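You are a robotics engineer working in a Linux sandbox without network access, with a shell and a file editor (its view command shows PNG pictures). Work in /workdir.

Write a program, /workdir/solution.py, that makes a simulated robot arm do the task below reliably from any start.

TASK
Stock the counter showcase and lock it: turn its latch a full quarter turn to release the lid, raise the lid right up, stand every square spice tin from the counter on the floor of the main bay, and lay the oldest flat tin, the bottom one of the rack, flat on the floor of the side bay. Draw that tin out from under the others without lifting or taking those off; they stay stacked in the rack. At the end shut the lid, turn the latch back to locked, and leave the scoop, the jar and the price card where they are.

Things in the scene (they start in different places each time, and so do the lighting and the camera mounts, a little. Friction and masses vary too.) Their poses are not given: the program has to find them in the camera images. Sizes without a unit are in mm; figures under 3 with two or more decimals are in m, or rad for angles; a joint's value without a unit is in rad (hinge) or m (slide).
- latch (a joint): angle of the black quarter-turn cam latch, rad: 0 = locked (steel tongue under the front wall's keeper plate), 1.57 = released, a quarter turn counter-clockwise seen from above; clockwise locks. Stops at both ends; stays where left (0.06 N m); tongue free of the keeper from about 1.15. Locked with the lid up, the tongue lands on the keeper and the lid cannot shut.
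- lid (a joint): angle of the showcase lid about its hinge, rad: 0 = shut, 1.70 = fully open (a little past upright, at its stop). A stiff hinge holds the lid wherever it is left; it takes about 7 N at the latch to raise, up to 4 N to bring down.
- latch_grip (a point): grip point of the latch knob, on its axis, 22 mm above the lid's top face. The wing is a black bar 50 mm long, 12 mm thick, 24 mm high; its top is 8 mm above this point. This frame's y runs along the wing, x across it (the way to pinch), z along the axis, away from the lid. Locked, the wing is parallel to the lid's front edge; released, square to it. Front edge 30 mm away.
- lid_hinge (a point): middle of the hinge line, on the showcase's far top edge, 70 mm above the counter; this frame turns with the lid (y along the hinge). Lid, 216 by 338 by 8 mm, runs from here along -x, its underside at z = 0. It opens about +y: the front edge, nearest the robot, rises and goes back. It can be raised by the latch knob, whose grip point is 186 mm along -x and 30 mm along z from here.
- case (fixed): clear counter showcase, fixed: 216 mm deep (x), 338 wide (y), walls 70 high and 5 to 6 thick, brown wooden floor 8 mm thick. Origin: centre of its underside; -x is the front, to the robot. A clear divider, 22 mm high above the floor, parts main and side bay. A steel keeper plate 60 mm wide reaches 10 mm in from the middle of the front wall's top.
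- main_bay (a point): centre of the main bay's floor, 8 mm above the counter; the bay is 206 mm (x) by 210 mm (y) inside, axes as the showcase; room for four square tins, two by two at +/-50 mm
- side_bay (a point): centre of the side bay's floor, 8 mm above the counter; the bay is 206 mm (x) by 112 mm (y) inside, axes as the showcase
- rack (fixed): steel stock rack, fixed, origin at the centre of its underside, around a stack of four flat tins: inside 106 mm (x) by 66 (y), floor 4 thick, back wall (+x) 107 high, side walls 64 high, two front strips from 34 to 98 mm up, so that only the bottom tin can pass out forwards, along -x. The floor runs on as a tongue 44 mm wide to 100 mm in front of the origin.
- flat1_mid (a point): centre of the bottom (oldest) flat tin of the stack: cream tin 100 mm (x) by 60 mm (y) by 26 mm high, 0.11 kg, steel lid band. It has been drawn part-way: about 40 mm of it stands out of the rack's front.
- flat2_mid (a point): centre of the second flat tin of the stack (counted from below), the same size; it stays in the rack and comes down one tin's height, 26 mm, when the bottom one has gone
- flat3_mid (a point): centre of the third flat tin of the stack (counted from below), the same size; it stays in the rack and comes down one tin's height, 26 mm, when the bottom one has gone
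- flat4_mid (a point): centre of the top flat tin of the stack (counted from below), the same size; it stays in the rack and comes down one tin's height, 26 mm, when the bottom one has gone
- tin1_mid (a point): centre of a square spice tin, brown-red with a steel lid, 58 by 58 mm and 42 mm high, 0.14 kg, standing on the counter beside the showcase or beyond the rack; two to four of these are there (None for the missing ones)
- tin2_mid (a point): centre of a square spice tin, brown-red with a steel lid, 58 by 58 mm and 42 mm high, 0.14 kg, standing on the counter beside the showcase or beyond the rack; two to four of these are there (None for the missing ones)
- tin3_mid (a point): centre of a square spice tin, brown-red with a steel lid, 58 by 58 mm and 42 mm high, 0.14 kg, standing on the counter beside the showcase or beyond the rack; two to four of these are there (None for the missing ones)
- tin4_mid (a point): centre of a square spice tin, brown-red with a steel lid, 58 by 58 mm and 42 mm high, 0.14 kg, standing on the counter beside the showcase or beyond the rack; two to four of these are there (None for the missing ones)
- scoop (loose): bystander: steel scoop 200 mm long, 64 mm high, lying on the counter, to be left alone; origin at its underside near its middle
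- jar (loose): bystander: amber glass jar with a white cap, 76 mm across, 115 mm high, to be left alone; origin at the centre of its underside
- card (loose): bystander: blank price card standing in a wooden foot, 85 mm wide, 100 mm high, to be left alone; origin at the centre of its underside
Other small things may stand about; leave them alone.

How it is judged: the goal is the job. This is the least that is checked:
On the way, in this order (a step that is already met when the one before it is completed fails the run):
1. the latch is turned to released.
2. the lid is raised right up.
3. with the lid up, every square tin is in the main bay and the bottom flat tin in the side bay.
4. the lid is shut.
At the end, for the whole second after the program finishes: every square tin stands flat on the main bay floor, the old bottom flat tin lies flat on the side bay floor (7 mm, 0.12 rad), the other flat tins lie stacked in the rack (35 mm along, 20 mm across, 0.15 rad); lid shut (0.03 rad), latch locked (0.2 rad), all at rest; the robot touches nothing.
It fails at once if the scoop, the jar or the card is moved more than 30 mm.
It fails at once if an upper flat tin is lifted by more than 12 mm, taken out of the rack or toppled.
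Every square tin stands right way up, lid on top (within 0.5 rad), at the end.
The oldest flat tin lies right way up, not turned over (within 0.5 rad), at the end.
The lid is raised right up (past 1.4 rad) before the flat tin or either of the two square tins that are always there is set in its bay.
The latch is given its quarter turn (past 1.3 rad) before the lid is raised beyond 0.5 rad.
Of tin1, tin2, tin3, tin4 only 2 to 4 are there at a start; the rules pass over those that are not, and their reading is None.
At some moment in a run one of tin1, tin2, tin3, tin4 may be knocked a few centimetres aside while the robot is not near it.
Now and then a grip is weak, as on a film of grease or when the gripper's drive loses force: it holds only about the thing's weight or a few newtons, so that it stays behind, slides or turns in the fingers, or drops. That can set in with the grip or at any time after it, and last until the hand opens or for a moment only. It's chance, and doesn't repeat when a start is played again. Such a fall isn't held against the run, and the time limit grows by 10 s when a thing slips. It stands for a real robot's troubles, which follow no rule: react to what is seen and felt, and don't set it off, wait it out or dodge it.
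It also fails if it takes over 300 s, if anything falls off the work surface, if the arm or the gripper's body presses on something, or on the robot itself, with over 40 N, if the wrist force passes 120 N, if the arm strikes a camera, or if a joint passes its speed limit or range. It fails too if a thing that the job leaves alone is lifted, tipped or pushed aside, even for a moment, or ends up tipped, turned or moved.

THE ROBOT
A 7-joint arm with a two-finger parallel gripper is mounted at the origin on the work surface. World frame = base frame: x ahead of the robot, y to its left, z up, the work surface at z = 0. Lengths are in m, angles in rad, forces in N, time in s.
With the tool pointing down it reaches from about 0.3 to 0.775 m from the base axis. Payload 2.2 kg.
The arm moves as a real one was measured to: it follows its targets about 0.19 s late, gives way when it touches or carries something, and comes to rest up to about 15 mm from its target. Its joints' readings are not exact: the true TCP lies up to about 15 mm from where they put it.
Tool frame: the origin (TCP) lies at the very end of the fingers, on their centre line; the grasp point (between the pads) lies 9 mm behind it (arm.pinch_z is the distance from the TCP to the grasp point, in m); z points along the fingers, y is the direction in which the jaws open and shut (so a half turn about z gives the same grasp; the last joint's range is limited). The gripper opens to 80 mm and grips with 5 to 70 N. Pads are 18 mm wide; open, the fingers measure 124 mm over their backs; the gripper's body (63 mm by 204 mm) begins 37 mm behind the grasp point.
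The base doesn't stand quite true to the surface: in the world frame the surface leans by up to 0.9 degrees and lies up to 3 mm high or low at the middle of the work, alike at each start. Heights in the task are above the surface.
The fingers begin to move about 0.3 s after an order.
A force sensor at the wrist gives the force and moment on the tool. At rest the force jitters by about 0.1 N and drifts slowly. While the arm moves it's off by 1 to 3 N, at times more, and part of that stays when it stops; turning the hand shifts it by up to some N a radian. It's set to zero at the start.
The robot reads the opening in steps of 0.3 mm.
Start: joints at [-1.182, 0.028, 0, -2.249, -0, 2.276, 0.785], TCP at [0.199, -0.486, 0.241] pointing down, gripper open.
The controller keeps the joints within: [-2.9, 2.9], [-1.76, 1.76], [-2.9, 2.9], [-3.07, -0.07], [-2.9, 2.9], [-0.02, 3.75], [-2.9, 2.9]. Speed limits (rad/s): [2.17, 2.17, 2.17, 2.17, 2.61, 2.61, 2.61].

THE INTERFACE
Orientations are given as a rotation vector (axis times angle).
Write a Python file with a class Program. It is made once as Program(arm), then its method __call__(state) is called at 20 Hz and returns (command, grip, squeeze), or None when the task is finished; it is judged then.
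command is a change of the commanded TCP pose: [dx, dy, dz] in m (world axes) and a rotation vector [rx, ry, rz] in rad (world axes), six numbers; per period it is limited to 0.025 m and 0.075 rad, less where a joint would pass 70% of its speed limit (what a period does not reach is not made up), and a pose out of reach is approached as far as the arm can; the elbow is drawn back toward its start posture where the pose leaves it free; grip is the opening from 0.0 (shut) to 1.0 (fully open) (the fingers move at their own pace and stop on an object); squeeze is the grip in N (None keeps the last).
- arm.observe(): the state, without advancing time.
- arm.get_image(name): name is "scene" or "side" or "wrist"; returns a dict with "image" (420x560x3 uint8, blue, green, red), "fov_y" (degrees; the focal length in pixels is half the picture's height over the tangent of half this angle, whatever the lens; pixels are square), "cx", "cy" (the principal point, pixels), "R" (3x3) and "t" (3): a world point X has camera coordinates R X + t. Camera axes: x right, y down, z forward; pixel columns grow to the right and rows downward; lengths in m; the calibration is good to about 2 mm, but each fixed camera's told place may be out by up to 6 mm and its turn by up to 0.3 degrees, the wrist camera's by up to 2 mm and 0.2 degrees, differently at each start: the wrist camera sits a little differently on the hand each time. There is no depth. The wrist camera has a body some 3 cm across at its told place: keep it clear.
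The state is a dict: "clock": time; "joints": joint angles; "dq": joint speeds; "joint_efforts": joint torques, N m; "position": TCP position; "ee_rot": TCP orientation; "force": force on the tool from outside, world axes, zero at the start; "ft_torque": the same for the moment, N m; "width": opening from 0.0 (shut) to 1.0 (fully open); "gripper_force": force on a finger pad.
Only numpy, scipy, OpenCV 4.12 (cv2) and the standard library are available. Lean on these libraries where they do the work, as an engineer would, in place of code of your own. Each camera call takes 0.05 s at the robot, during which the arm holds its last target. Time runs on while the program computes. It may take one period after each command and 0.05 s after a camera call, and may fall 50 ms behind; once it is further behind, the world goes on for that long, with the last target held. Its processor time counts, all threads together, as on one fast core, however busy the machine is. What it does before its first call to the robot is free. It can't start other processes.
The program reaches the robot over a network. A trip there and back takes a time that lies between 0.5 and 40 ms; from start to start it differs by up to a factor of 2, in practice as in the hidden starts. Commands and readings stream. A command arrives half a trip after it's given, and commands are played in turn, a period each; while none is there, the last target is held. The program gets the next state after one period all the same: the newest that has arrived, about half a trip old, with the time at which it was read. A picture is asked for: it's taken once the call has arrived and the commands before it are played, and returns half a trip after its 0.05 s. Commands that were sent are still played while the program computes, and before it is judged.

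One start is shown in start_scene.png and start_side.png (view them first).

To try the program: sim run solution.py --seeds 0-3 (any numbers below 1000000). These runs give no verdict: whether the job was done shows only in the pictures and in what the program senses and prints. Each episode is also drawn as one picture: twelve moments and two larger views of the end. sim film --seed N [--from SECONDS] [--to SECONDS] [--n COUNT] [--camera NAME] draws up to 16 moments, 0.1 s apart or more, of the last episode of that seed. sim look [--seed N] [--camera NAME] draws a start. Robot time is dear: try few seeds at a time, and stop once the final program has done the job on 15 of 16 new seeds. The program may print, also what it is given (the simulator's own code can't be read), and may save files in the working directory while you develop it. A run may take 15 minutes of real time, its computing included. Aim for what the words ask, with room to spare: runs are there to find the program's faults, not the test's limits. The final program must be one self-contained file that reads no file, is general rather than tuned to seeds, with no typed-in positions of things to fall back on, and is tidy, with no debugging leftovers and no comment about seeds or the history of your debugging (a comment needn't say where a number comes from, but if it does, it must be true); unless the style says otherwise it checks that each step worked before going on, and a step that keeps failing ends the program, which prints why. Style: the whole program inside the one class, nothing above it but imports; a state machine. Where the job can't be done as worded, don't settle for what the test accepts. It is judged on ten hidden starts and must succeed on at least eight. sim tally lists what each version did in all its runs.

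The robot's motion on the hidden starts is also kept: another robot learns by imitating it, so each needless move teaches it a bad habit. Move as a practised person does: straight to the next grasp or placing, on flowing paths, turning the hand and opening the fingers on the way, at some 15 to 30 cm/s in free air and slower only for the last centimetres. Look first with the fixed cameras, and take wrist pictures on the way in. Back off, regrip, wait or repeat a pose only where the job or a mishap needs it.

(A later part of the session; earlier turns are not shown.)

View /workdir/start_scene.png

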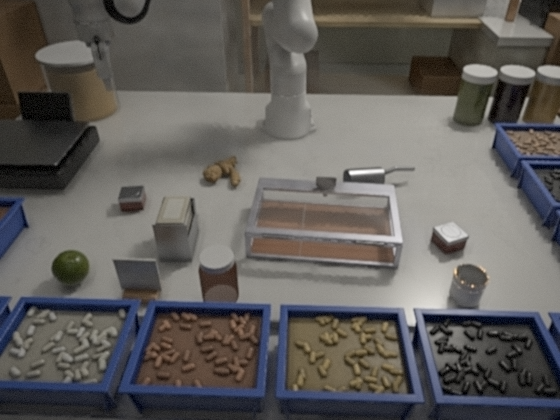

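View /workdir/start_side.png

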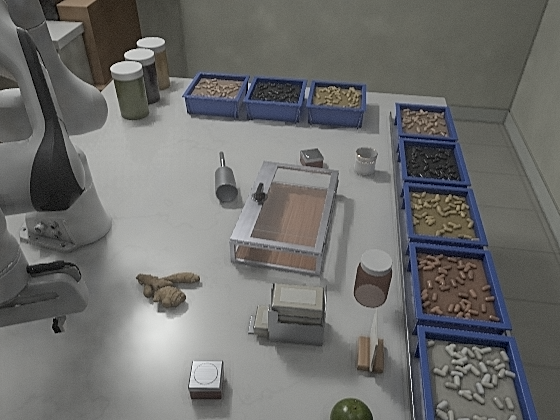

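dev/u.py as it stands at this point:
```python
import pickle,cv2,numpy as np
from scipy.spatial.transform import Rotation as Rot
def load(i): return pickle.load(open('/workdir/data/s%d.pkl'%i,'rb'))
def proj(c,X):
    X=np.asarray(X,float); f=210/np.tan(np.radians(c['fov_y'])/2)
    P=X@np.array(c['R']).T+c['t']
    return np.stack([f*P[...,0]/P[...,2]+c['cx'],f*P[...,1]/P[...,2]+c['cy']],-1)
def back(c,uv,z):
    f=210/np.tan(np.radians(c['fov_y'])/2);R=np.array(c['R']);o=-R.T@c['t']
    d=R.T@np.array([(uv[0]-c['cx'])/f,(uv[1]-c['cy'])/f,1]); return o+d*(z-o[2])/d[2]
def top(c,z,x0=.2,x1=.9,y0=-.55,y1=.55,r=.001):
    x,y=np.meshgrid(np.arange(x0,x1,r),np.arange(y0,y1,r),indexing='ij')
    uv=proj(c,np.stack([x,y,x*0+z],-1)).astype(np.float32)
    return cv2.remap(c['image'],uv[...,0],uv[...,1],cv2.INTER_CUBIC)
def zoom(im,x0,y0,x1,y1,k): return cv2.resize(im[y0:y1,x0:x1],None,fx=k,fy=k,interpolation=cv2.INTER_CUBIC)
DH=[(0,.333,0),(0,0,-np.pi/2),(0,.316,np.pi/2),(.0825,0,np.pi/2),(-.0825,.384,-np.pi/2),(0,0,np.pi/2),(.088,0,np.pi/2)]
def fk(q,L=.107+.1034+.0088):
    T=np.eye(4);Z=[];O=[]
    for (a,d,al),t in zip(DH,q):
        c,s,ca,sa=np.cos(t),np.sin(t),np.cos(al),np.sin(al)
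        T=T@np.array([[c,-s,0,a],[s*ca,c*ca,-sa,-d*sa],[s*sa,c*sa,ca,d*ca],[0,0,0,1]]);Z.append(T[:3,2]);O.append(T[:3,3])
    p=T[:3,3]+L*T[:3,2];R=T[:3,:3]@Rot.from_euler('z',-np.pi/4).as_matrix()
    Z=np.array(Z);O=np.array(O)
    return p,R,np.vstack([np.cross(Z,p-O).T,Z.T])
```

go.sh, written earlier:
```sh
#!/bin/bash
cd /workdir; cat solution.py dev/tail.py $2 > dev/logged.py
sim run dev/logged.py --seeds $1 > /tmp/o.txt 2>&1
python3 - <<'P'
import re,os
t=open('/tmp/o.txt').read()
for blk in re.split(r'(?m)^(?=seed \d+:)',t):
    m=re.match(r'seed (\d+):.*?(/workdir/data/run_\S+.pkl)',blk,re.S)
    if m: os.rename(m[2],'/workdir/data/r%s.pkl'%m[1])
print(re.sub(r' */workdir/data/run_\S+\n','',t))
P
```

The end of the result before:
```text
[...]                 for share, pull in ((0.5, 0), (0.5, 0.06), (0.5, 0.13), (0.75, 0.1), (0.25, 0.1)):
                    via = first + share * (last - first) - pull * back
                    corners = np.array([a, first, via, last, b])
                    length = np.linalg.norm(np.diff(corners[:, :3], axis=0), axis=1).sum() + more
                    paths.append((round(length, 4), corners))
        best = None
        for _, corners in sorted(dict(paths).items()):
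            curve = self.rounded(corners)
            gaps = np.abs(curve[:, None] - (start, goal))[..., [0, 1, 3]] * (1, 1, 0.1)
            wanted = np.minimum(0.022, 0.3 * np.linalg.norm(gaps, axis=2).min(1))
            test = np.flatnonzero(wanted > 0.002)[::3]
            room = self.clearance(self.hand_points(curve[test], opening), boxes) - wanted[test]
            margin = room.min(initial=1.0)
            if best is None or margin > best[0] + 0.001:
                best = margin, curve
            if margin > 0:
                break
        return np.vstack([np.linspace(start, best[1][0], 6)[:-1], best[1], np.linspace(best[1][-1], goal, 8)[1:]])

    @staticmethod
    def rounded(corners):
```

```bash
cd /workdir && cat dev/go.sh; cat dev/plot.py; sed -n 720,900p solution.py
```

```bash
cd /workdir && ls dev; cat dev/show.py; cat dev/log*.py 2>/dev/null | head -120
```

```text
#!/bin/bash
cd /workdir; cat solution.py dev/tail.py $2 > dev/logged.py
sim run dev/logged.py --seeds $1 > /tmp/o.txt 2>&1
python3 - <<'P'
import re,os
t=open('/tmp/o.txt').read()
for blk in re.split(r'(?m)^(?=seed \d+:)',t):
    m=re.match(r'seed (\d+):.*?(/workdir/data/run_\S+.pkl)',blk,re.S)
    if m: os.rename(m[2],'/workdir/data/r%s.pkl'%m[1])
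print(re.sub(r' */workdir/data/run_\S+\n','',t))
P
from u import *
import sys
ims=[]
for s in sys.argv[1:]:
    L=pickle.load(open('/workdir/data/r%s.pkl'%s,'rb'));T=L['ticks']
    t=np.array([k['st']['clock'] for k in T]);P=np.array([k['st']['position'] for k in T]);w=np.array([k['st']['width'] for k in T])
    v=np.r_[0,np.linalg.norm(np.diff(P,axis=0),axis=1)/np.maximum(np.diff(t),1e-3)]
    F=np.array([np.linalg.norm(k['F']) for k in T])
    for a in np.arange(0,t[-1],24):
        im=np.full((300,1800,3),255,np.uint8)
        X=(t-a)*75
        for g in range(25): cv2.line(im,(g*75,0),(g*75,300),(230,230,230));cv2.putText(im,'%d'%(a+g),(g*75,298),0,.35,0)
        for g in (.1,.2,.3): cv2.line(im,(0,int(285-g*700)),(1800,int(285-g*700)),(230,230,230))
        for y,c in((v*700,(0,0,255)),(P[:,2]*700,(255,0,0)),(w*56,(0,160,0)),(F*7,(120,120,120))): cv2.polylines(im,[np.c_[X,285-y].astype(np.int32)],False,c,1,cv2.LINE_AA)
        for e in L['ev']:
            if len(e)==2: cv2.putText(im,e[1],(int((e[0]-a)*75),12),0,.4,0)
        for q in L['pics']: cv2.circle(im,(int((q[0]-a)*75),22),2,(0,0,0),-1)
        ims.append(im)
cv2.imwrite('/workdir/pics/a.png',np.vstack(ims))
    def rounded(corners):
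        """The quadratic B-spline of a row of corners."""
        ends = np.vstack([corners[0], (corners[1:-2] + corners[2:-1]) / 2, corners[-1]])
        u = np.linspace(0, 1, 16, endpoint=False)[:, None]
        arcs = [(1 - u) ** 2 * a + 2 * u * (1 - u) * c + u ** 2 * b for a, c, b in zip(ends, corners[1:-1], ends[1:])]
        return np.vstack([*arcs, corners[-1]])

    def obstacles(self, everything=False):
        """Boxes (turn, centre, half size) for the showcase, the rack and the tins not being handled."""
        def box(pose, low, high, turn=np.eye(3), about=np.zeros(3)):
            low, high = np.array(low), np.array(high)
            return self.rot_z(pose[3]) @ turn, self.to_world(pose, about + turn @ (low + high) / 2), (high - low) / 2

        case, x, y, h = self.case.pose, self.CASE_X, self.CASE_Y, self.WALL_H
        lid, rack = (self.rot_y(self.lid), self.HINGE), np.r_[self.rack[:2], case[2], self.rack[3]]
        boxes = [box(case, (-x, -y, -0.1), (-x + 0.015, y, h)), box(case, (self.BAY_X, -y, -0.1), (x, y, h)),
                 box(case, (-x, -y, -0.1), (x, -self.BAY_Y, h)), box(case, (-x, self.BAY_Y, -0.1), (x, y, h)),
                 box(case, (-x, self.DIVIDER_Y - 0.003, -0.1), (x, self.DIVIDER_Y + 0.003, 0.03)),
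                 box(case, (-2 * x, -y, 0), (0, y, 0.008), *lid),
                 box(case, (-0.211, -0.025, -0.02 * (self.lid > 0.5)), (-0.161, 0.025, 0.038), *lid),
                 box(rack, (self.RACK_FRONT, -0.037, -0.1), (0.056, 0.037, self.STACK_TOP))]
        h = self.TIN / 2
        things = [(tin, (h, h, self.TIN_H)) for tin in self.tins + self.stocked]
        things.append((self.flat, (self.FLAT_L / 2, self.FLAT_W / 2, self.FLAT_H)))
        boxes += [box(thing.pose, (-size[0], -size[1], -0.1), size) for thing, size in things
                  if everything or thing is not self.target]
        return [np.array(part) for part in zip(*boxes)]

    def hand_points(self, poses, opening):
        """Points on the fingers, body, camera, wrist and load, for each of the hand poses."""
        def grid(*axes):
            return np.stack(np.meshgrid(*axes), -1).reshape(-1, 3)

        sides, half = np.array([-1, 1]), opening / 2
        ring = np.arange(8) * np.pi / 4
        parts = [grid(0.01 * sides, np.r_[half * sides, (half + 0.013) * sides], 0),
                 grid(0.01 * sides, (half + 0.022) * sides, -0.03),
                 grid(0.0315 * sides, np.linspace(-0.102, 0.102, 9), (-0.046, -0.11)),
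                 grid(0, 0.102 * sides, (-0.046, -0.11)),
                 grid(0.074 + 0.017 * sides, 0.016 * sides, -0.093 + 0.017 * sides),
                 np.c_[0.055 * np.cos(ring), 0.055 * np.sin(ring), np.full(8, -0.2)]]
        if self.held:
            parts.append(self.held.offset + grid(*(np.array([-0.5, 0, 0.5]) * s for s in self.held.size[:2]), 0))
        return np.vstack(parts) @ self.rotation(poses).as_matrix().transpose(0, 2, 1) + poses[:, None, :3]

    @staticmethod
    def clearance(points, boxes):
        """For each set of points, its least distance to a box; negative inside one."""
        turns, centres, halves = (part.astype(np.float32) for part in boxes)
        local = (points.reshape(1, -1, 3).astype(np.float32) - centres[:, None]) @ turns
        x, y, z = np.moveaxis(np.abs(local) - halves[:, None], -1, 0)
        outside = np.sqrt(np.maximum(x, 0) ** 2 + np.maximum(y, 0) ** 2 + np.maximum(z, 0) ** 2)
        distance = outside + np.minimum(np.maximum(np.maximum(x, y), z), 0)
        return distance.min(0).reshape(points.shape[:2]).min(1)

    # ---------------------------------------------------------- arm control

    def start_servo(self):
        self.sent = self.position(), self.measured_rotation()
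        x_axis = self.sent[1].apply((1, 0, 0))
        self.ref = np.r_[self.position(), np.arctan2(x_axis[1], x_axis[0]), 0, 0]
        self.expected = self.ref.copy()

    def servo(self):
        """The command for the reference pose. The quicker joints are held back, so that all lag alike. In free
        air a bias cancels sag and friction: the arm's miss from where its lag alone would have put it."""
        now = self.state["clock"]
        then, before = self.history[-1] if self.history else (now - self.PERIOD, self.ref)
        self.history.append((now, np.r_[self.ref, self.bias]))
        times, rows = zip(*self.history)
        late = np.array([np.interp(now - np.array(self.LAGS), times, column).mean() for column in np.transpose(rows)])
        speed = np.linalg.norm(late[:3] - self.expected[:3]) / max(now - then, self.PERIOD)
        self.expected, self.expected_bias = late[:6], late[6:]
        self.error = np.r_[self.expected[:3] - self.position(),
                           (self.rotation(self.expected) * self.measured_rotation().inv()).as_rotvec()]
        if not self.in_contact:
            self.bias = self.bias + 0.27 / (1 + (speed / 0.15) ** 2) * self.miss_to_come()
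        jacobian = self.kinematics(self.state["joints"])[2]
        steps = np.linalg.pinv(jacobian) @ self.difference(before[:6], self.ref)
        self.hold_back = (self.hold_back * np.exp((then - now) / self.JOINT_LAG)
                          + jacobian @ (self.HEAD_START * steps) / (self.JOINT_LAG + self.PERIOD / 2))
        offset = self.bias - self.hold_back
        move = self.ref[:3] + offset[:3] - self.sent[0]
        turn = (Rotation.from_rotvec(offset[3:]) * self.rotation(self.ref) * self.sent[1].inv()).as_rotvec()
        command = np.r_[move, turn] / max(1, np.linalg.norm(move) / 0.024, np.linalg.norm(turn) / 0.074)
        self.sent = self.sent[0] + command[:3], Rotation.from_rotvec(command[3:]) * self.sent[1]
        return command

    def miss_to_come(self):
        """What will be left of the arm's miss once the bias already sent has taken effect."""
        return self.error + self.expected_bias - self.bias

    def difference(self, here, there):
        return np.r_[there[:3] - here[:3], (self.rotation(there) * self.rotation(here).inv()).as_rotvec()]

    def kinematics(self, joints):
        """TCP position, orientation and Jacobian."""
        frame, axes, origins = np.eye(4), [], []
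        for (a, d, alpha), q in zip(self.LINKS, joints):
            c, s, ca, sa = np.cos(q), np.sin(q), np.cos(alpha), np.sin(alpha)
            frame = frame @ [[c, -s, 0, a], [s * ca, c * ca, -sa, -d * sa], [s * sa, c * sa, ca, d * ca], [0, 0, 0, 1]]
            axes.append(frame[:3, 2])
            origins.append(frame[:3, 3])
        tcp = origins[-1] + 0.2192 * axes[-1]
        jacobian = np.hstack([np.cross(axes, tcp - origins), axes]).T
        return tcp, Rotation.from_matrix(frame[:3, :3] @ self.rot_z(-np.pi / 4)), jacobian

    def joint_pace(self, here, there, length):
        """The speed along a piece of path at which no joint passes 55% of its limit."""
        joints, turn = np.array(self.state["joints"]), self.rotation(here)
        for _ in range(2):
            tcp, orientation, jacobian = self.kinematics(joints)
            inverse = np.linalg.pinv(jacobian)
            joints = joints + inverse @ np.r_[here[:3] - tcp, (turn * orientation.inv()).as_rotvec()]
        rates = inverse @ self.difference(here, there) / length
        return 0.55 / (np.abs(rates / self.JOINT_SPEEDS).max() + 1e-9)

    def position(self):
        return np.array(self.state["position"])

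    def measured_rotation(self):
        return Rotation.from_rotvec(self.state["ee_rot"])

    def hand_yaw(self):
        return self.expected[3] + (self.measured_rotation() * self.rotation(self.expected).inv()).as_rotvec()[2]

    def width(self):
        return self.state["width"] * self.OPENING

    def holds(self, size, tolerance):
        return abs(self.width() - size) < tolerance

    def force(self):
        return self.state["force"] - self.rest_force

    # -------------------------------------------------------------- geometry

    @staticmethod
    def rotation(pose):
        return Rotation.from_euler("ZYX", pose[..., 3:] * (1, -1, 1) + (0, 0, np.pi))

    @staticmethod
    def rot_y(angle):
        c, s = np.cos(angle), np.sin(angle)
        return np.array([[c, 0, s], [0, 1, 0], [-s, 0, c]])

    @staticmethod
    def rot_z(angle):
        c, s = np.cos(angle), np.sin(angle)
        return np.array([[c, -s, 0], [s, c, 0], [0, 0, 1]])

    def to_local(self, pose, points):
        return (points - pose[:3]) @ self.rot_z(pose[3])

    def to_world(self, pose, points):
        return np.asarray(points) @ self.rot_z(pose[3]).T + pose[:3]

    def in_case(self, point, margin=0.0):
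        x, y, _ = np.abs(self.to_local(self.case.pose, point[:3]))
        return x < self.CASE_X + margin and y < self.CASE_Y + margin

    # ----------------------------------------------------------------- models
    # A model is an array with a row per feature: point, tangent, the normals of the two
    # faces that meet there (it is seen when either faces the camera), and kind.
    # Models named far are for the fixed cameras, the others for the wrist camera.

    @staticmethod
    def segment(a, b, count, face=(0, 0, 1), other=None, kind=EDGE):
        a, b = np.array(a, float), np.array(b, float)
        points = a + np.outer((np.arange(count) + 0.5) / count * 0.9 + 0.05, b - a)
        rest = np.r_[(b - a) / np.linalg.norm(b - a), face, face if other is None else other, kind]
        return np.hstack([points, np.tile(rest, (count, 1))])

    def outline(self, x0, x1, y0, y1, z, nx, ny, kind=EDGE, upright=False):
        """A level rectangle, on a top face or, if upright, round the sides of a box."""
        sides = [((x0, y0), (x1, y0), nx, (0, -1, 0)), ((x1, y0), (x1, y1), ny, (1, 0, 0)),
                 ((x1, y1), (x0, y1), nx, (0, 1, 0)), ((x0, y1), (x0, y0), ny, (-1, 0, 0))]
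        return np.vstack([self.segment((*a, z), (*b, z), n, face=out if upright else (0, 0, 1),
                                       other=out if kind == self.PALE else None, kind=kind) for a, b, n, out in sides])

    def rectangle(self, x, y, z, nx, ny, kind=EDGE, upright=False):
```

```text
crowd.py
dist.py
drop.py
e1.py
e10.py
e11.py
e12.py
e13.py
e14.py
e15.py
e16.py
e17.py
e18.py
e19.py
e2.py
e20.py
e21.py
e3.py
e4.py
e5.py
e6.py
e7.py
e8.py
e9.py
ed.py
ends.py
endv.py
exp1.py
fin.py
fits.py
go.sh
grab.py
ident.py
ident2.py
ident3.py
ident4.py
ident5.py
ident6.py
ident7.py
ident8.py
logged.py
m1.py
m10.py
m11.py
m12.py
m13.py
m14.py
m15.py
m16.py
m2.py
m3.py
m4.py
m5.py
m6.py
m7.py
m8.py
m9.py
ov.py
pics
pl.py
plot.py
show.py
slip.py
t1.py
t2.py
t3.py
t4.py
t5.py
t6.py
t7.py
tail.py
u.py
vis.py
from u import *
import sys
np.set_printoptions(precision=1,suppress=True,linewidth=220,floatmode='fixed')
L=pickle.load(open('/workdir/data/r%s.pkl'%sys.argv[1],'rb'));a,b=float(sys.argv[2]),float(sys.argv[3]);k=int(sys.argv[4]) if len(sys.argv)>4 else 3
for t in L['ticks'][::k]:
    s=t['st']
    if a<=s['clock']<=b: print('%.2f %-10s'%(s['clock'],t['name']),s['position']*1000,'%.2f %.2f'%tuple(t['ref'][3:5]),'e',t['err'][:3]*1000,'%.3f'%np.linalg.norm(t['err'][3:]),'F',t['F'],'w%.1f g%.0f'%(s['width']*80,s['gripper_force']),'C'*bool(t['contact']),'q5 %.2f q7 %.2f'%tuple(s['joints'][[4,6]]),'lid%.2f'%t['lid'] if 'lid' in t['name'] else '')
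from collections import Counter, deque
from types import SimpleNamespace

import cv2
import numpy as np
from scipy.spatial import cKDTree
from scipy.spatial.transform import Rotation


class Program:
    """Stocks the showcase and locks it.

    A state machine: each state is a generator that yields once per control period and returns
    the next state, or None to end. States move a reference pose, which servo() makes the arm follow.

    A hand pose is (x, y, z, yaw, tilt, roll) of the TCP: at zero angles the fingers point down with
    the wrist camera on the +x side, and tilt swings the fingertips towards the camera's side.
    A thing's pose is (x, y, z, yaw) of the centre of its underside.
    """

    # Sizes of things
    TIN, TIN_H = 0.058, 0.042
    FLAT_L, FLAT_W, FLAT_H = 0.100, 0.060, 0.026
    CASE_X, CASE_Y, WALL_H, FLOOR_H, LID_TOP = 0.108, 0.169, 0.070, 0.008, 0.078
    BAY_X, BAY_Y, DIVIDER_Y = 0.103, 0.164, -0.049
    HINGE, KNOB, WING = np.array([0.108, 0, 0.070]), np.array([-0.186, 0, 0.030]), 0.012
    LID_OPEN, RELEASED = 1.70, np.pi / 2
    RACK_FRONT, RACK_FLOOR, STACK_TOP, FLAT_OUT = -0.056, 0.004, 0.108, 0.040

    # The arm: modified Denavit-Hartenberg rows (a, d, alpha), speed limits, and its lag
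    LINKS = ((0, 0.333, 0), (0, 0, -np.pi / 2), (0, 0.316, np.pi / 2), (0.0825, 0, np.pi / 2),
             (-0.0825, 0.384, -np.pi / 2), (0, 0, np.pi / 2), (0.088, 0, np.pi / 2))
    JOINT_SPEEDS = np.array([2.17] * 4 + [2.61] * 3)
    PERIOD, LAGS, JOINT_LAG = 0.05, (0.27, 0.335, 0.40), 0.18
    HEAD_START = np.array([0.09, 0, 0.09, 0, 0.09, 0, 0.08])  # of the quicker joints, s
    OPENING = 0.080
    FINGERTIPS = 284.1, 316.9, 264.0  # open, in the wrist picture: middle column, row, gap

    # Motion: a radian of turning counts as LEVER metres of path
    SPEED, ACCELERATION, LEVER = 0.30, 0.7, 0.22

    # Grips and places
    TIN_DEPTH, FLAT_DEPTH = 0.016, 0.013  # of the fingertips below the top of the tin
    WING_OFFSET = 0.009                   # towards the lid's front edge, to keep the hand's body off it
    STAND_OFF = 0.002                     # away from the lid, to keep the pads off the knob's hub
    DRAW_TILT = 0.62                      # keeps the wrist camera off the stack
    DRAWN_TO = -0.158                     # flat tin's centre in the rack's frame: room for an upright hand
    FLAT_ROLL = -0.1                      # lifts the hand's body off the side wall
    SLOT_X, SLOT_Y, SIDE_SLOT = 0.044, (0.001, 0.094), (-0.015, -0.100)
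    TRIES = 5

    # Kinds of model feature. Edges: any step, a thin line, a step in colour, the outline of
    # a dark thing, and the outline of a pale patch.
    EDGE, LINE, TINT, RIM, PALE = -1, -2, -3, -4, -5
    # Colours, numbered as their score maps.
    RED, NOT_RED, WOOD, CREAM, DARK = 8, 9, 10, 11, 12

    def __init__(self, arm):
        self.arm = arm
        self.model_square_tin()
        self.model_showcase()
        self.model_knob()
        self.model_rack()
        self.activity = self.survey()
        self.failures = Counter()
        self.state = self.ref = None
        self.opening, self.squeeze = self.OPENING, 20.0
        self.bias, self.expected_bias, self.error, self.hold_back = np.zeros((4, 6))
        self.neutral = None
        self.rest_force = np.zeros(3)
        self.in_contact = False
        self.history = deque(maxlen=12)
        self.lid, self.latch, self.stand_off = 0.0, 0.0, self.STAND_OFF
        self.tins, self.stocked, self.unchecked = [], [], []
        self.flat_stocked = self.closing = False
        self.target = self.slot = self.held = None

    def __call__(self, state):
        self.state = state
        if self.ref is None:
            self.start_servo()
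        while self.activity is not None:
            try:
                next(self.activity)
                return self.servo(), self.opening / self.OPENING, self.squeeze
            except StopIteration as finished:
                self.activity = finished.value and finished.value()
        return None

    def retry(self, why, state):
        """Go to a state after a mishap, or end the program if the same one keeps happening."""
        self.failures[why, id(self.target)] += 1
        if self.failures[why, id(self.target)] >= self.TRIES:
            return self.give_up(f"{why}, {self.TRIES} times")
        print(f"{self.state['clock']:.1f} s: {why}; trying again.")
        return state

    @staticmethod
    def give_up(why):
        print(f"Giving up: {why}.")

    # ----------------------------------------------------------------- states

    def survey(self):
        """Find everything with the fixed cameras."""
        yield
        views = self.fixed_views()
        self.calibrate_wrist_camera()
        case, case_scores = self.find_fixture(views, self.case_far)
        rack, rack_scores = self.find_fixture(views, self.rack_far)
        if case_scores.mean() < 0.5 or rack_scores.mean() < 0.4:
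            return self.retry("the showcase or the rack is not to be seen", self.survey)
        self.rack = rack
        # The joint readings err differently from place to place, so the showcase is tracked
        # separately at the shut lid's knob, at the open lid's knob, and in the bays.
        self.case_shut, self.case_open, self.case = self.track(case), self.track(case), self.track(case)
        self.flat = self.track(np.r_[self.to_world(rack, (-self.FLAT_OUT, 0, self.RACK_FLOOR)), rack[3]])
        self.tins = [self.track(pose) for pose in self.find_tins(views)]
        if not 2 <= len(self.tins) <= 4:
            return self.retry("two to four square tins are not to be seen", self.survey)
```

```bash
cd /workdir && cat dev/tail.py | head -60; cd dev && ./go.sh 210
```

```text


import pickle, time, os, traceback
Base = Program
class Program(Base):
    def __init__(s, arm):
        s.L=dict(ticks=[],pics=[],fits=[],ev=[]); s.fn='/workdir/data/run_%d_%d.pkl'%(time.time()*1000,os.getpid()); s.last=None
        outer=s
        class A:
            pinch_z=arm.pinch_z
            def get_image(a,n):
                c=arm.get_image(n); outer.L['pics'].append((outer.state['clock'],n,c,outer.name(),dict(outer.state),outer.held,outer.opening)); return c
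        s.real=arm
        Base.__init__(s,A())
    def name(s): return s.activity.__name__ if s.activity else 'end'
    def refine(s,view,model,pose):
        r=Base.refine(s,view,model,pose); s.L['fits'].append((len(s.L['pics'])-1,model,pose.copy(),r,view.hidden)); return r
    def spot(s,view,thing,span,storeys=1):
        p0=thing.pose.copy();t=time.process_time();r=Base.spot(s,view,thing,span,storeys)
        print('   spot %.1f'%s.state['clock'],'flat' if thing is s.flat else 'tin',span,r,np.round((thing.pose-p0)*1000),'q%.2f %.2f'%(s.L['fits'][-2][3][2],s.L['fits'][-1][3][2]),'cpu%.2f'%(time.process_time()-t)) if ((not r and span>.075) or span>.1 or np.abs(thing.pose-p0)[:2].max()>.012) else None
        return r
    def recheck_counter(s):
        a=[t.pose.copy() for t in s.tins];Base.recheck_counter(s)
        for x,t in zip(a,s.tins):
            if (x!=t.pose).any(): print('   counter knock %.1f'%s.state['clock'],np.round((t.pose-x)*1000))
    def route(s,goal,drop):
        t=time.process_time(); r=Base.route(s,goal,drop); s.L['ev'].append((s.state['clock'],'route',r,time.process_time()-t,s.obstacles(),s.held,s.opening)); return r
    def __call__(s,st):
        t=time.process_time()
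        try: r=Base.__call__(s,st)
        except Exception:
            print(traceback.format_exc()); r=None
        s.L['ticks'].append(dict(sent=(s.sent[0].copy(),s.sent[1].as_rotvec()),st=st,name=s.name(),ref=s.ref.copy(),exp=s.expected.copy(),err=s.error.copy(),bias=s.bias.copy(),F=s.force(),contact=s.in_contact,cpu=time.process_time()-t,op=s.opening,sq=s.squeeze,lid=s.lid))
        if s.name()!=s.last: s.last=s.name(); s.L['ev'].append((st['clock'],s.last))
        if r is None or len(s.L['ticks'])%400==0:
            if r is None:
                print(s.fn); print(' '.join('%s@%.1f'%(e[1],e[0]) for e in s.L['ev'] if len(e)==2))
                T=s.L['ticks'];w=[k['st']['clock'] for k in T if k['op']==0 and 1<k['st']['gripper_force']<9 and k['sq']>15]
                print('   weak:',' '.join('%.1f'%x for i,x in enumerate(w) if i==0 or x-w[i-1]>.3 or i==len(w)-1 or w[i+1]-x>.3))
                for n in('scene','side'): s.arm.get_image(n)
            s.L['final']={k:getattr(s,k,None) for k in('case','case_seen','case_shut','case_open','rack','flat','stocked','tins')}
            if r is None: pickle.dump(s.L,open(s.fn,'wb'))
        return r
seed 210: ran (57.33 s, 0.27 s of it while the program computed)
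  peaks (forces smoothed over 0.04 s; joint_speed as a share of its limit): {'wrist_N': 18.86, 'joint_speed': 0.57}
  printed:
       spot 32.8 tin 0.07 True [ 4. 14. -3.  0.] q0.67 0.80 cpu0.02
       spot 48.4 tin 0.08 True [16. 10.  5.  0.] q0.34 0.34 cpu0.02
       spot 48.5 tin 0.08 True [ 8. 20.  6.  0.] q0.34 0.41 cpu0.02
    The showcase is stocked and locked.
    survey@0.0 grasp_knob@0.0 turn_latch@4.8 swing_lid@6.6 grasp_tin@9.5 place@13.5 grasp_tin@17.9 place@21.2 grasp_tin@25.5 place@29.9 draw_flat@35.0 shift_grip@41.3 place@42.5 grasp_knob@47.0 swing_lid@50.4 turn_latch@52.6 finish@54.4 end@55.8
       weak: 
seed 210 drawn, picture: /workdir/pics/film_78_210.png
1 run
```

```bash
cd /workdir/dev && python3 show.py 210 24.6 27 1; cat > lv.py <<'E'
from u import *
import glob,os
np.set_printoptions(precision=1,suppress=True,linewidth=200)
fs=sorted(glob.glob('/workdir/data/r[0-9]*.pkl'),key=os.path.getmtime)[-22:]
for f in fs:
    L=pickle.load(open(f,'rb'));T=L['ticks']
    out=[]
    for i in range(1,len(T)):
        if T[i]['name']!=T[i-1]['name'] and T[i]['name'] in('grasp_tin','draw_flat','grasp_knob','place'):
            seg=T[i:i+30];F=[np.linalg.norm(k['F']) for k in seg]
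            d=[np.linalg.norm(k['ref']-T[i]['ref']) for k in seg]
            a=max([x for x,y in zip(F,d) if y<.04],default=0);b=max([x for x,y in zip(F,d) if y>=.04],default=0)
            out.append('%s %.0f/%.1f'%(T[i]['name'][-3:],a,b))
    print(os.path.basename(f),' | '.join(out))
E
python3 lv.py
```

```text
24.60 place      [507.6 214.2  62.1] 0.04 0.00 e [ 2.1  0.3 -2.5] 0.026 F [ 0.7  1.1 -0.1] w57.3 g50  q5 0.17 q7 1.05 
24.65 place      [507.8 214.5  59.7] 0.04 0.00 e [ 1.9  0.0 -2.6] 0.026 F [ 0.4  1.1 -0.2] w57.3 g50  q5 0.17 q7 1.05 
24.70 place      [508.0 214.7  57.4] 0.04 0.00 e [ 1.7 -0.3 -2.3] 0.026 F [0.4 0.8 0.1] w57.3 g50 C q5 0.17 q7 1.05 
24.75 place      [508.1 215.0  55.3] 0.04 0.00 e [ 1.6 -0.5 -2.0] 0.027 F [0.4 1.0 0.1] w57.3 g50 C q5 0.17 q7 1.05 
24.80 place      [508.3 215.3  53.2] 0.04 0.00 e [ 1.5 -0.8 -1.7] 0.026 F [0.8 1.2 0.1] w57.3 g50 C q5 0.17 q7 1.05 
24.85 place      [508.4 215.5  51.3] 0.04 0.00 e [ 1.3 -1.0 -1.5] 0.026 F [-0.0  1.2  0.0] w57.3 g50 C q5 0.17 q7 1.05 
24.90 place      [508.4 215.7  49.6] 0.04 0.00 e [ 1.3 -1.2 -1.5] 0.026 F [ 0.4  0.7 -0.2] w57.3 g50 C q5 0.17 q7 1.05 
24.95 place      [508.5 215.8  48.2] 0.04 0.00 e [ 1.2 -1.3 -1.6] 0.026 F [ 0.2  0.7 -0.3] w57.3 g50 C q5 0.17 q7 1.05 
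25.00 place      [508.6 216.0  47.0] 0.04 0.00 e [ 1.2 -1.5 -1.7] 0.027 F [ 0.4  0.5 -0.0] w57.3 g50 C q5 0.17 q7 1.05 
25.05 place      [508.9 216.3  46.4] 0.04 0.00 e [-0.3 -0.3  0.6] 0.028 F [-0.5  0.1  3.8] w57.3 g50 C q5 0.17 q7 1.05 
25.10 place      [509.4 216.6  46.7] 0.04 0.00 e [-0.9 -0.6  0.3] 0.029 F [0.5 0.6 0.9] w57.3 g50 C q5 0.17 q7 1.05 
25.23 place      [509.9 217.2  46.7] 0.04 0.00 e [-1.4 -1.2  0.3] 0.030 F [ 0.2  0.2 -0.0] w57.3 g50 C q5 0.17 q7 1.05 
25.28 place      [510.1 217.5  46.9] 0.04 0.00 e [-1.5 -1.6  0.1] 0.030 F [ 0.2  0.5 -0.0] w57.3 g50 C q5 0.17 q7 1.05 
25.33 place      [510.1 218.0  47.0] 0.04 0.00 e [-1.6 -2.0 -0.0] 0.029 F [ 0.3  0.5 -0.0] w57.3 g50 C q5 0.17 q7 1.05 
25.38 place      [510.0 218.4  47.0] 0.04 0.00 e [-1.5 -2.5 -0.0] 0.028 F [ 0.2  0.6 -0.2] w57.6 g25 C q5 0.17 q7 1.05 
25.43 place      [509.9 218.8  47.0] 0.04 0.00 e [-1.4 -2.9 -0.0] 0.027 F [0.1 0.6 1.2] w60.1 g0 C q5 0.17 q7 1.05 
25.48 grasp_tin  [510.2 219.0  47.2] 0.04 0.00 e [-1.6 -3.0 -0.2] 0.026 F [-0.1 -9.2  0.2] w64.1 g7  q5 0.17 q7 1.05 
25.53 grasp_tin  [510.7 216.7  47.0] 0.04 0.00 e [-2.2 -0.8  0.0] 0.025 F [0.5 2.3 0.6] w66.6 g0  q5 0.16 q7 1.05 
25.58 grasp_tin  [511.4 216.1  47.1] 0.04 0.00 e [-2.8 -0.1 -0.1] 0.026 F [0.3 2.1 0.3] w67.6 g0  q5 0.16 q7 1.05 
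25.63 grasp_tin  [511.8 216.2  47.3] 0.04 0.00 e [-3.2 -0.3 -0.3] 0.025 F [0.1 1.7 0.7] w67.9 g0  q5 0.16 q7 1.05 
25.68 grasp_tin  [512.1 216.7  47.7] 0.04 0.00 e [-3.5 -0.7 -0.7] 0.021 F [0.0 0.8 0.1] w67.9 g0  q5 0.15 q7 1.05 
25.73 grasp_tin  [512.4 216.9  48.3] 0.04 0.00 e [-3.9 -0.9 -0.9] 0.017 F [-0.2  0.5  0.1] w67.9 g0  q5 0.15 q7 1.05 
25.78 grasp_tin  [513.0 217.4  49.8] 0.04 0.00 e [-4.5 -1.4 -1.3] 0.014 F [-0.2  0.8  0.1] w67.9 g0  q5 0.14 q7 1.05 
25.83 grasp_tin  [514.1 218.6  52.7] 0.04 0.00 e [-5.5 -2.6 -2.0] 0.016 F [-0.1  0.8 -0.5] w68.6 g0  q5 0.14 q7 1.05 
25.88 grasp_tin  [515.0 219.8  57.3] 0.04 0.00 e [-6.5 -3.8 -2.5] 0.019 F [ 0.7 -4.9 -3.0] w71.9 g4  q5 0.13 q7 1.05 
25.93 grasp_tin  [515.1 218.4  62.1] 0.04 0.00 e [-6.5 -2.4 -1.6] 0.015 F [-0.6 -0.6 -0.5] w76.2 g1  q5 0.13 q7 1.05 
25.98 grasp_tin  [515.9 218.2  69.0] 0.03 0.00 e [-7.4 -2.2 -0.9] 0.015 F [0.4 1.2 0.9] w78.7 g0  q5 0.12 q7 1.06 
26.03 grasp_tin  [516.2 217.9  76.7] 0.03 0.00 e [-7.6 -1.9  0.1] 0.013 F [-0.2 -1.1 -1.1] w79.5 g2  q5 0.11 q7 1.06 
26.08 grasp_tin  [516.8 218.1  85.1] 0.02 0.00 e [-8.3 -2.1  0.9] 0.014 F [-0.1  1.7  1.1] w80.0 g0  q5 0.11 q7 1.06 
26.13 grasp_tin  [517.6 218.6  94.0] 0.02 0.00 e [-9.0 -2.9  0.8] 0.017 F [0.5 1.2 1.3] w80.0 g0  q5 0.11 q7 1.07 
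26.18 grasp_tin  [518.1 218.2 102.4] 0.01 0.00 e [-9.3 -3.7 -0.1] 0.020 F [0.3 1.8 1.4] w80.0 g0  q5 0.10 q7 1.07 
26.23 grasp_tin  [518.2 216.0 109.8] 0.01 0.00 e [-9.0 -4.2 -1.2] 0.022 F [0.3 1.6 1.1] w80.0 g0  q5 0.10 q7 1.07 
26.28 grasp_tin  [518.2 211.3 115.8] -0.00 0.00 e [-8.3 -4.5 -2.2] 0.023 F [-0.4  1.4  0.9] w80.0 g0  q5 0.09 q7 1.07 
26.33 grasp_tin  [518.2 203.9 120.5] -0.01 0.00 e [-7.2 -4.6 -2.4] 0.022 F [0.1 1.7 0.9] w80.0 g0  q5 0.09 q7 1.07 
26.38 grasp_tin  [518.5 193.8 123.9] -0.01 0.00 e [-6.0 -4.6 -2.0] 0.022 F [-0.7  0.3  0.3] w80.0 g0  q5 0.08 q7 1.06 
26.43 grasp_tin  [518.9 181.6 126.3] -0.02 0.00 e [-4.7 -4.3 -1.1] 0.022 F [-0.3  0.2  0.1] w80.0 g0  q5 0.08 q7 1.05 
26.48 grasp_tin  [519.6 167.7 127.9] -0.03 0.00 e [-3.5 -3.7  0.0] 0.021 F [-0.2 -0.3 -0.1] w80.0 g0  q5 0.08 q7 1.04 
26.53 grasp_tin  [520.6 152.8 129.0] -0.03 0.00 e [-2.5 -3.0  1.2] 0.021 F [-0.2 -1.0 -0.3] w80.0 g0  q5 0.08 q7 1.02 
26.58 grasp_tin  [521.8 137.2 129.8] -0.04 0.00 e [-1.6 -2.3  2.2] 0.020 F [-0.1 -0.0 -0.2] w80.0 g0  q5 0.07 q7 1.00 
26.63 grasp_tin  [523.3 121.6 130.4] -0.05 0.00 e [-0.9 -1.4  3.0] 0.019 F [ 0.0 -0.1  0.1] w80.0 g0  q5 0.07 q7 0.98 
26.68 grasp_tin  [524.9 106.0 130.9] -0.05 0.00 e [-0.4 -0.6  3.5] 0.019 F [0.1 0.3 0.1] w80.0 g0  q5 0.07 q7 0.96 
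26.73 grasp_tin  [526.7  90.6 131.4] -0.06 0.00 e [0.0 0.0 3.8] 0.018 F [-0.4 -0.5  0.4] w80.0 g0  q5 0.07 q7 0.93 
26.78 grasp_tin  [528.5  75.4 132.0] -0.06 0.00 e [0.3 0.3 3.9] 0.017 F [ 0.2 -0.3 -0.0] w80.0 g0  q5 0.07 q7 0.91 
26.83 grasp_tin  [530.4  60.5 132.6] -0.07 0.00 e [0.5 0.4 3.8] 0.016 F [ 0.9  0.1 -0.2] w80.0 g0  q5 0.07 q7 0.89 
26.88 grasp_tin  [531.9  45.7 133.1] -0.08 0.00 e [1.2 0.3 3.8] 0.016 F [ 0.3 -0.2  0.1] w80.0 g0  q5 0.07 q7 0.87 
26.93 grasp_tin  [533.0  31.0 133.5] -0.08 0.00 e [2.2 0.2 3.9] 0.015 F [-0.1 -0.3 -0.4] w80.0 g0  q5 0.07 q7 0.84 
26.98 grasp_tin  [534.0  16.4 134.1] -0.09 0.00 e [ 3.3 -0.0  3.8] 0.015 F [ 0.3  0.0 -0.3] w80.0 g0  q5 0.07 q7 0.82 
r2.pkl nob 0/1.2 | tin 0/1.5 | ace 1/2.3 | tin 1/1.4 | ace 2/1.9 | tin 1/1.1 | ace 1/1.8 | tin 1/1.5 | ace 1/1.7 | lat 1/1.5 | ace 1/2.4 | nob 1/1.4
r5.pkl nob 0/1.2 | tin 1/1.0 | ace 1/1.6 | tin 1/2.0 | ace 2/1.9 | tin 2/1.4 | ace 3/2.7 | tin 1/1.4 | ace 2/2.0 | lat 1/1.3 | ace 1/2.7 | ace 1/2.4 | nob 1/2.1
r6.pkl nob 1/0.9 | tin 1/1.4 | ace 1/1.9 | tin 1/1.6 | ace 1/1.7 | lat 1/1.4 | ace 2/1.5 | nob 0/1.4
r9.pkl nob 0/0.9 | tin 1/1.2 | ace 1/1.5 | tin 1/1.5 | ace 1/1.8 | tin 1/1.4 | ace 1/1.7 | lat 1/1.3 | ace 1/2.0 | nob 4/1.7
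r10.pkl nob 0/0.8 | tin 1/1.5 | ace 3/2.7 | tin 1/1.1 | ace 3/2.0 | tin 1/1.1 | ace 1/1.6 | lat 1/1.5 | ace 1/1.6 | nob 1/1.5
r7.pkl nob 0/1.6 | tin 1/1.4 | ace 2/1.7 | tin 1/1.5 | ace 2/2.1 | tin 1/1.7 | ace 1/2.2 | lat 1/1.6 | ace 1/1.8 | nob 1/2.0
r8.pkl nob 0/1.0 | tin 2/1.6 | ace 1/1.4 | tin 1/1.7 | ace 1/1.8 | tin 1/1.5 | ace 2/2.3 | tin 1/1.6 | ace 1/2.0 | lat 1/1.6 | ace 1/2.0 | nob 0/2.1 | nob 1/2.4
r11.pkl nob 0/1.2 | tin 1/1.0 | tin 0/1.2 | ace 3/1.9 | tin 0/1.2 | ace 2/2.1 | tin 1/1.3 | ace 1/1.7 | lat 1/1.3 | ace 1/2.7 | nob 2/1.8 | nob 1/3.1 | nob 1/1.2
r12.pkl nob 0/1.2 | tin 1/1.2 | ace 1/1.9 | tin 1/1.5 | ace 1/1.5 | tin 1/1.2 | ace 2/2.1 | tin 1/1.7 | ace 1/1.8 | lat 1/1.5 | ace 6/1.7 | nob 2/1.8
r14.pkl nob 0/1.2 | tin 1/1.3 | ace 1/2.1 | tin 1/1.9 | ace 1/2.2 | tin 1/1.4 | ace 2/2.3 | tin 1/1.2 | ace 1/1.8 | lat 1/1.4 | ace 1/2.1 | nob 4/2.2
r13.pkl nob 0/1.1 | tin 1/1.6 | ace 1/1.9 | tin 1/2.0 | ace 1/1.8 | tin 1/1.4 | ace 1/2.0 | tin 1/1.5 | ace 1/1.6 | lat 1/1.5 | ace 1/2.2 | ace 1/2.1 | nob 1/1.3
r16.pkl nob 0/0.9 | nob 1/1.0 | nob 1/1.0 | tin 0/1.4 | ace 1/1.6 | tin 1/1.5 | ace 1/2.1 | lat 1/1.4 | lat 0/0.9 | ace 1/1.7 | nob 1/2.1
r17.pkl nob 0/1.1 | nob 1/1.2 | nob 1/0.8 | tin 0/1.7 | ace 1/1.8 | tin 1/0.9 | ace 1/1.9 | lat 1/1.8 | lat 1/0.8 | ace 1/2.0 | nob 8/1.3
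r18.pkl nob 0/1.0 | nob 1/1.2 | nob 1/1.2 | nob 1/1.0 | tin 0/1.4 | ace 1/2.3 | tin 14/5.2 | ace 2/2.4 | tin 1/1.1 | ace 1/2.0 | lat 1/1.2 | lat 1/1.6 | ace 0/2.6 | ace 1/1.7 | nob 4/1.5
r15.pkl nob 0/1.1 | nob 1/1.1 | nob 1/1.1 | tin 0/1.4 | ace 1/1.8 | tin 1/1.9 | ace 1/3.2 | tin 1/1.4 | ace 1/1.7 | tin 1/1.4 | ace 2/2.4 | tin 2/1.4 | ace 2/1.9 | lat 1/1.0 | lat 1/1.1 | ace 1/1.9 | nob 9/1.6
r21.pkl nob 0/1.4 | tin 1/1.3 | ace 1/2.5 | tin 1/1.1 | ace 2/1.9 | lat 0/1.6 | ace 1/1.6 | nob 0/1.4
r22.pkl nob 0/1.2 | tin 1/1.5 | ace 1/1.7 | tin 1/1.2 | ace 2/2.0 | tin 1/1.5 | ace 1/2.1 | lat 1/1.4 | ace 2/2.2 | nob 4/1.7
r19.pkl nob 0/1.0 | tin 1/1.2 | ace 1/1.7 | tin 1/1.6 | ace 1/1.6 | tin 1/1.5 | ace 1/1.6 | lat 1/1.6 | ace 1/1.7 | nob 6/1.8
r20.pkl nob 0/1.1 | tin 2/1.8 | ace 1/1.8 | tin 1/1.4 | ace 2/2.4 | tin 1/1.5 | ace 1/2.2 | lat 1/1.5 | ace 2/2.1 | nob 0/1.3
r104.pkl nob 0/1.1 | tin 1/1.6 | ace 1/1.6 | tin 1/1.7 | ace 1/1.6 | tin 1/1.7 | ace 2/1.5 | tin 1/1.4 | ace 1/1.8 | tin 1/1.6 | ace 2/1.9 | tin 1/1.6 | ace 1/2.1 | lat 1/1.6 | ace 9/1.9 | nob 1/1.5
r105.pkl nob 0/1.7 | tin 1/1.6 | ace 2/1.6 | tin 1/1.3 | ace 2/2.1 | tin 1/1.5 | ace 2/1.9 | tin 1/1.2 | ace 1/3.1 | tin 1/0.9 | ace 1/1.9 | lat 1/1.5 | ace 1/1.7 | nob 1/2.0
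r210.pkl nob 0/1.3 | tin 1/1.5 | ace 2/1.5 | tin 2/4.9 | ace 1/1.6 | tin 9/5.8 | ace 2/2.0 | lat 1/1.9 | ace 1/1.8 | nob 4/2.0
```

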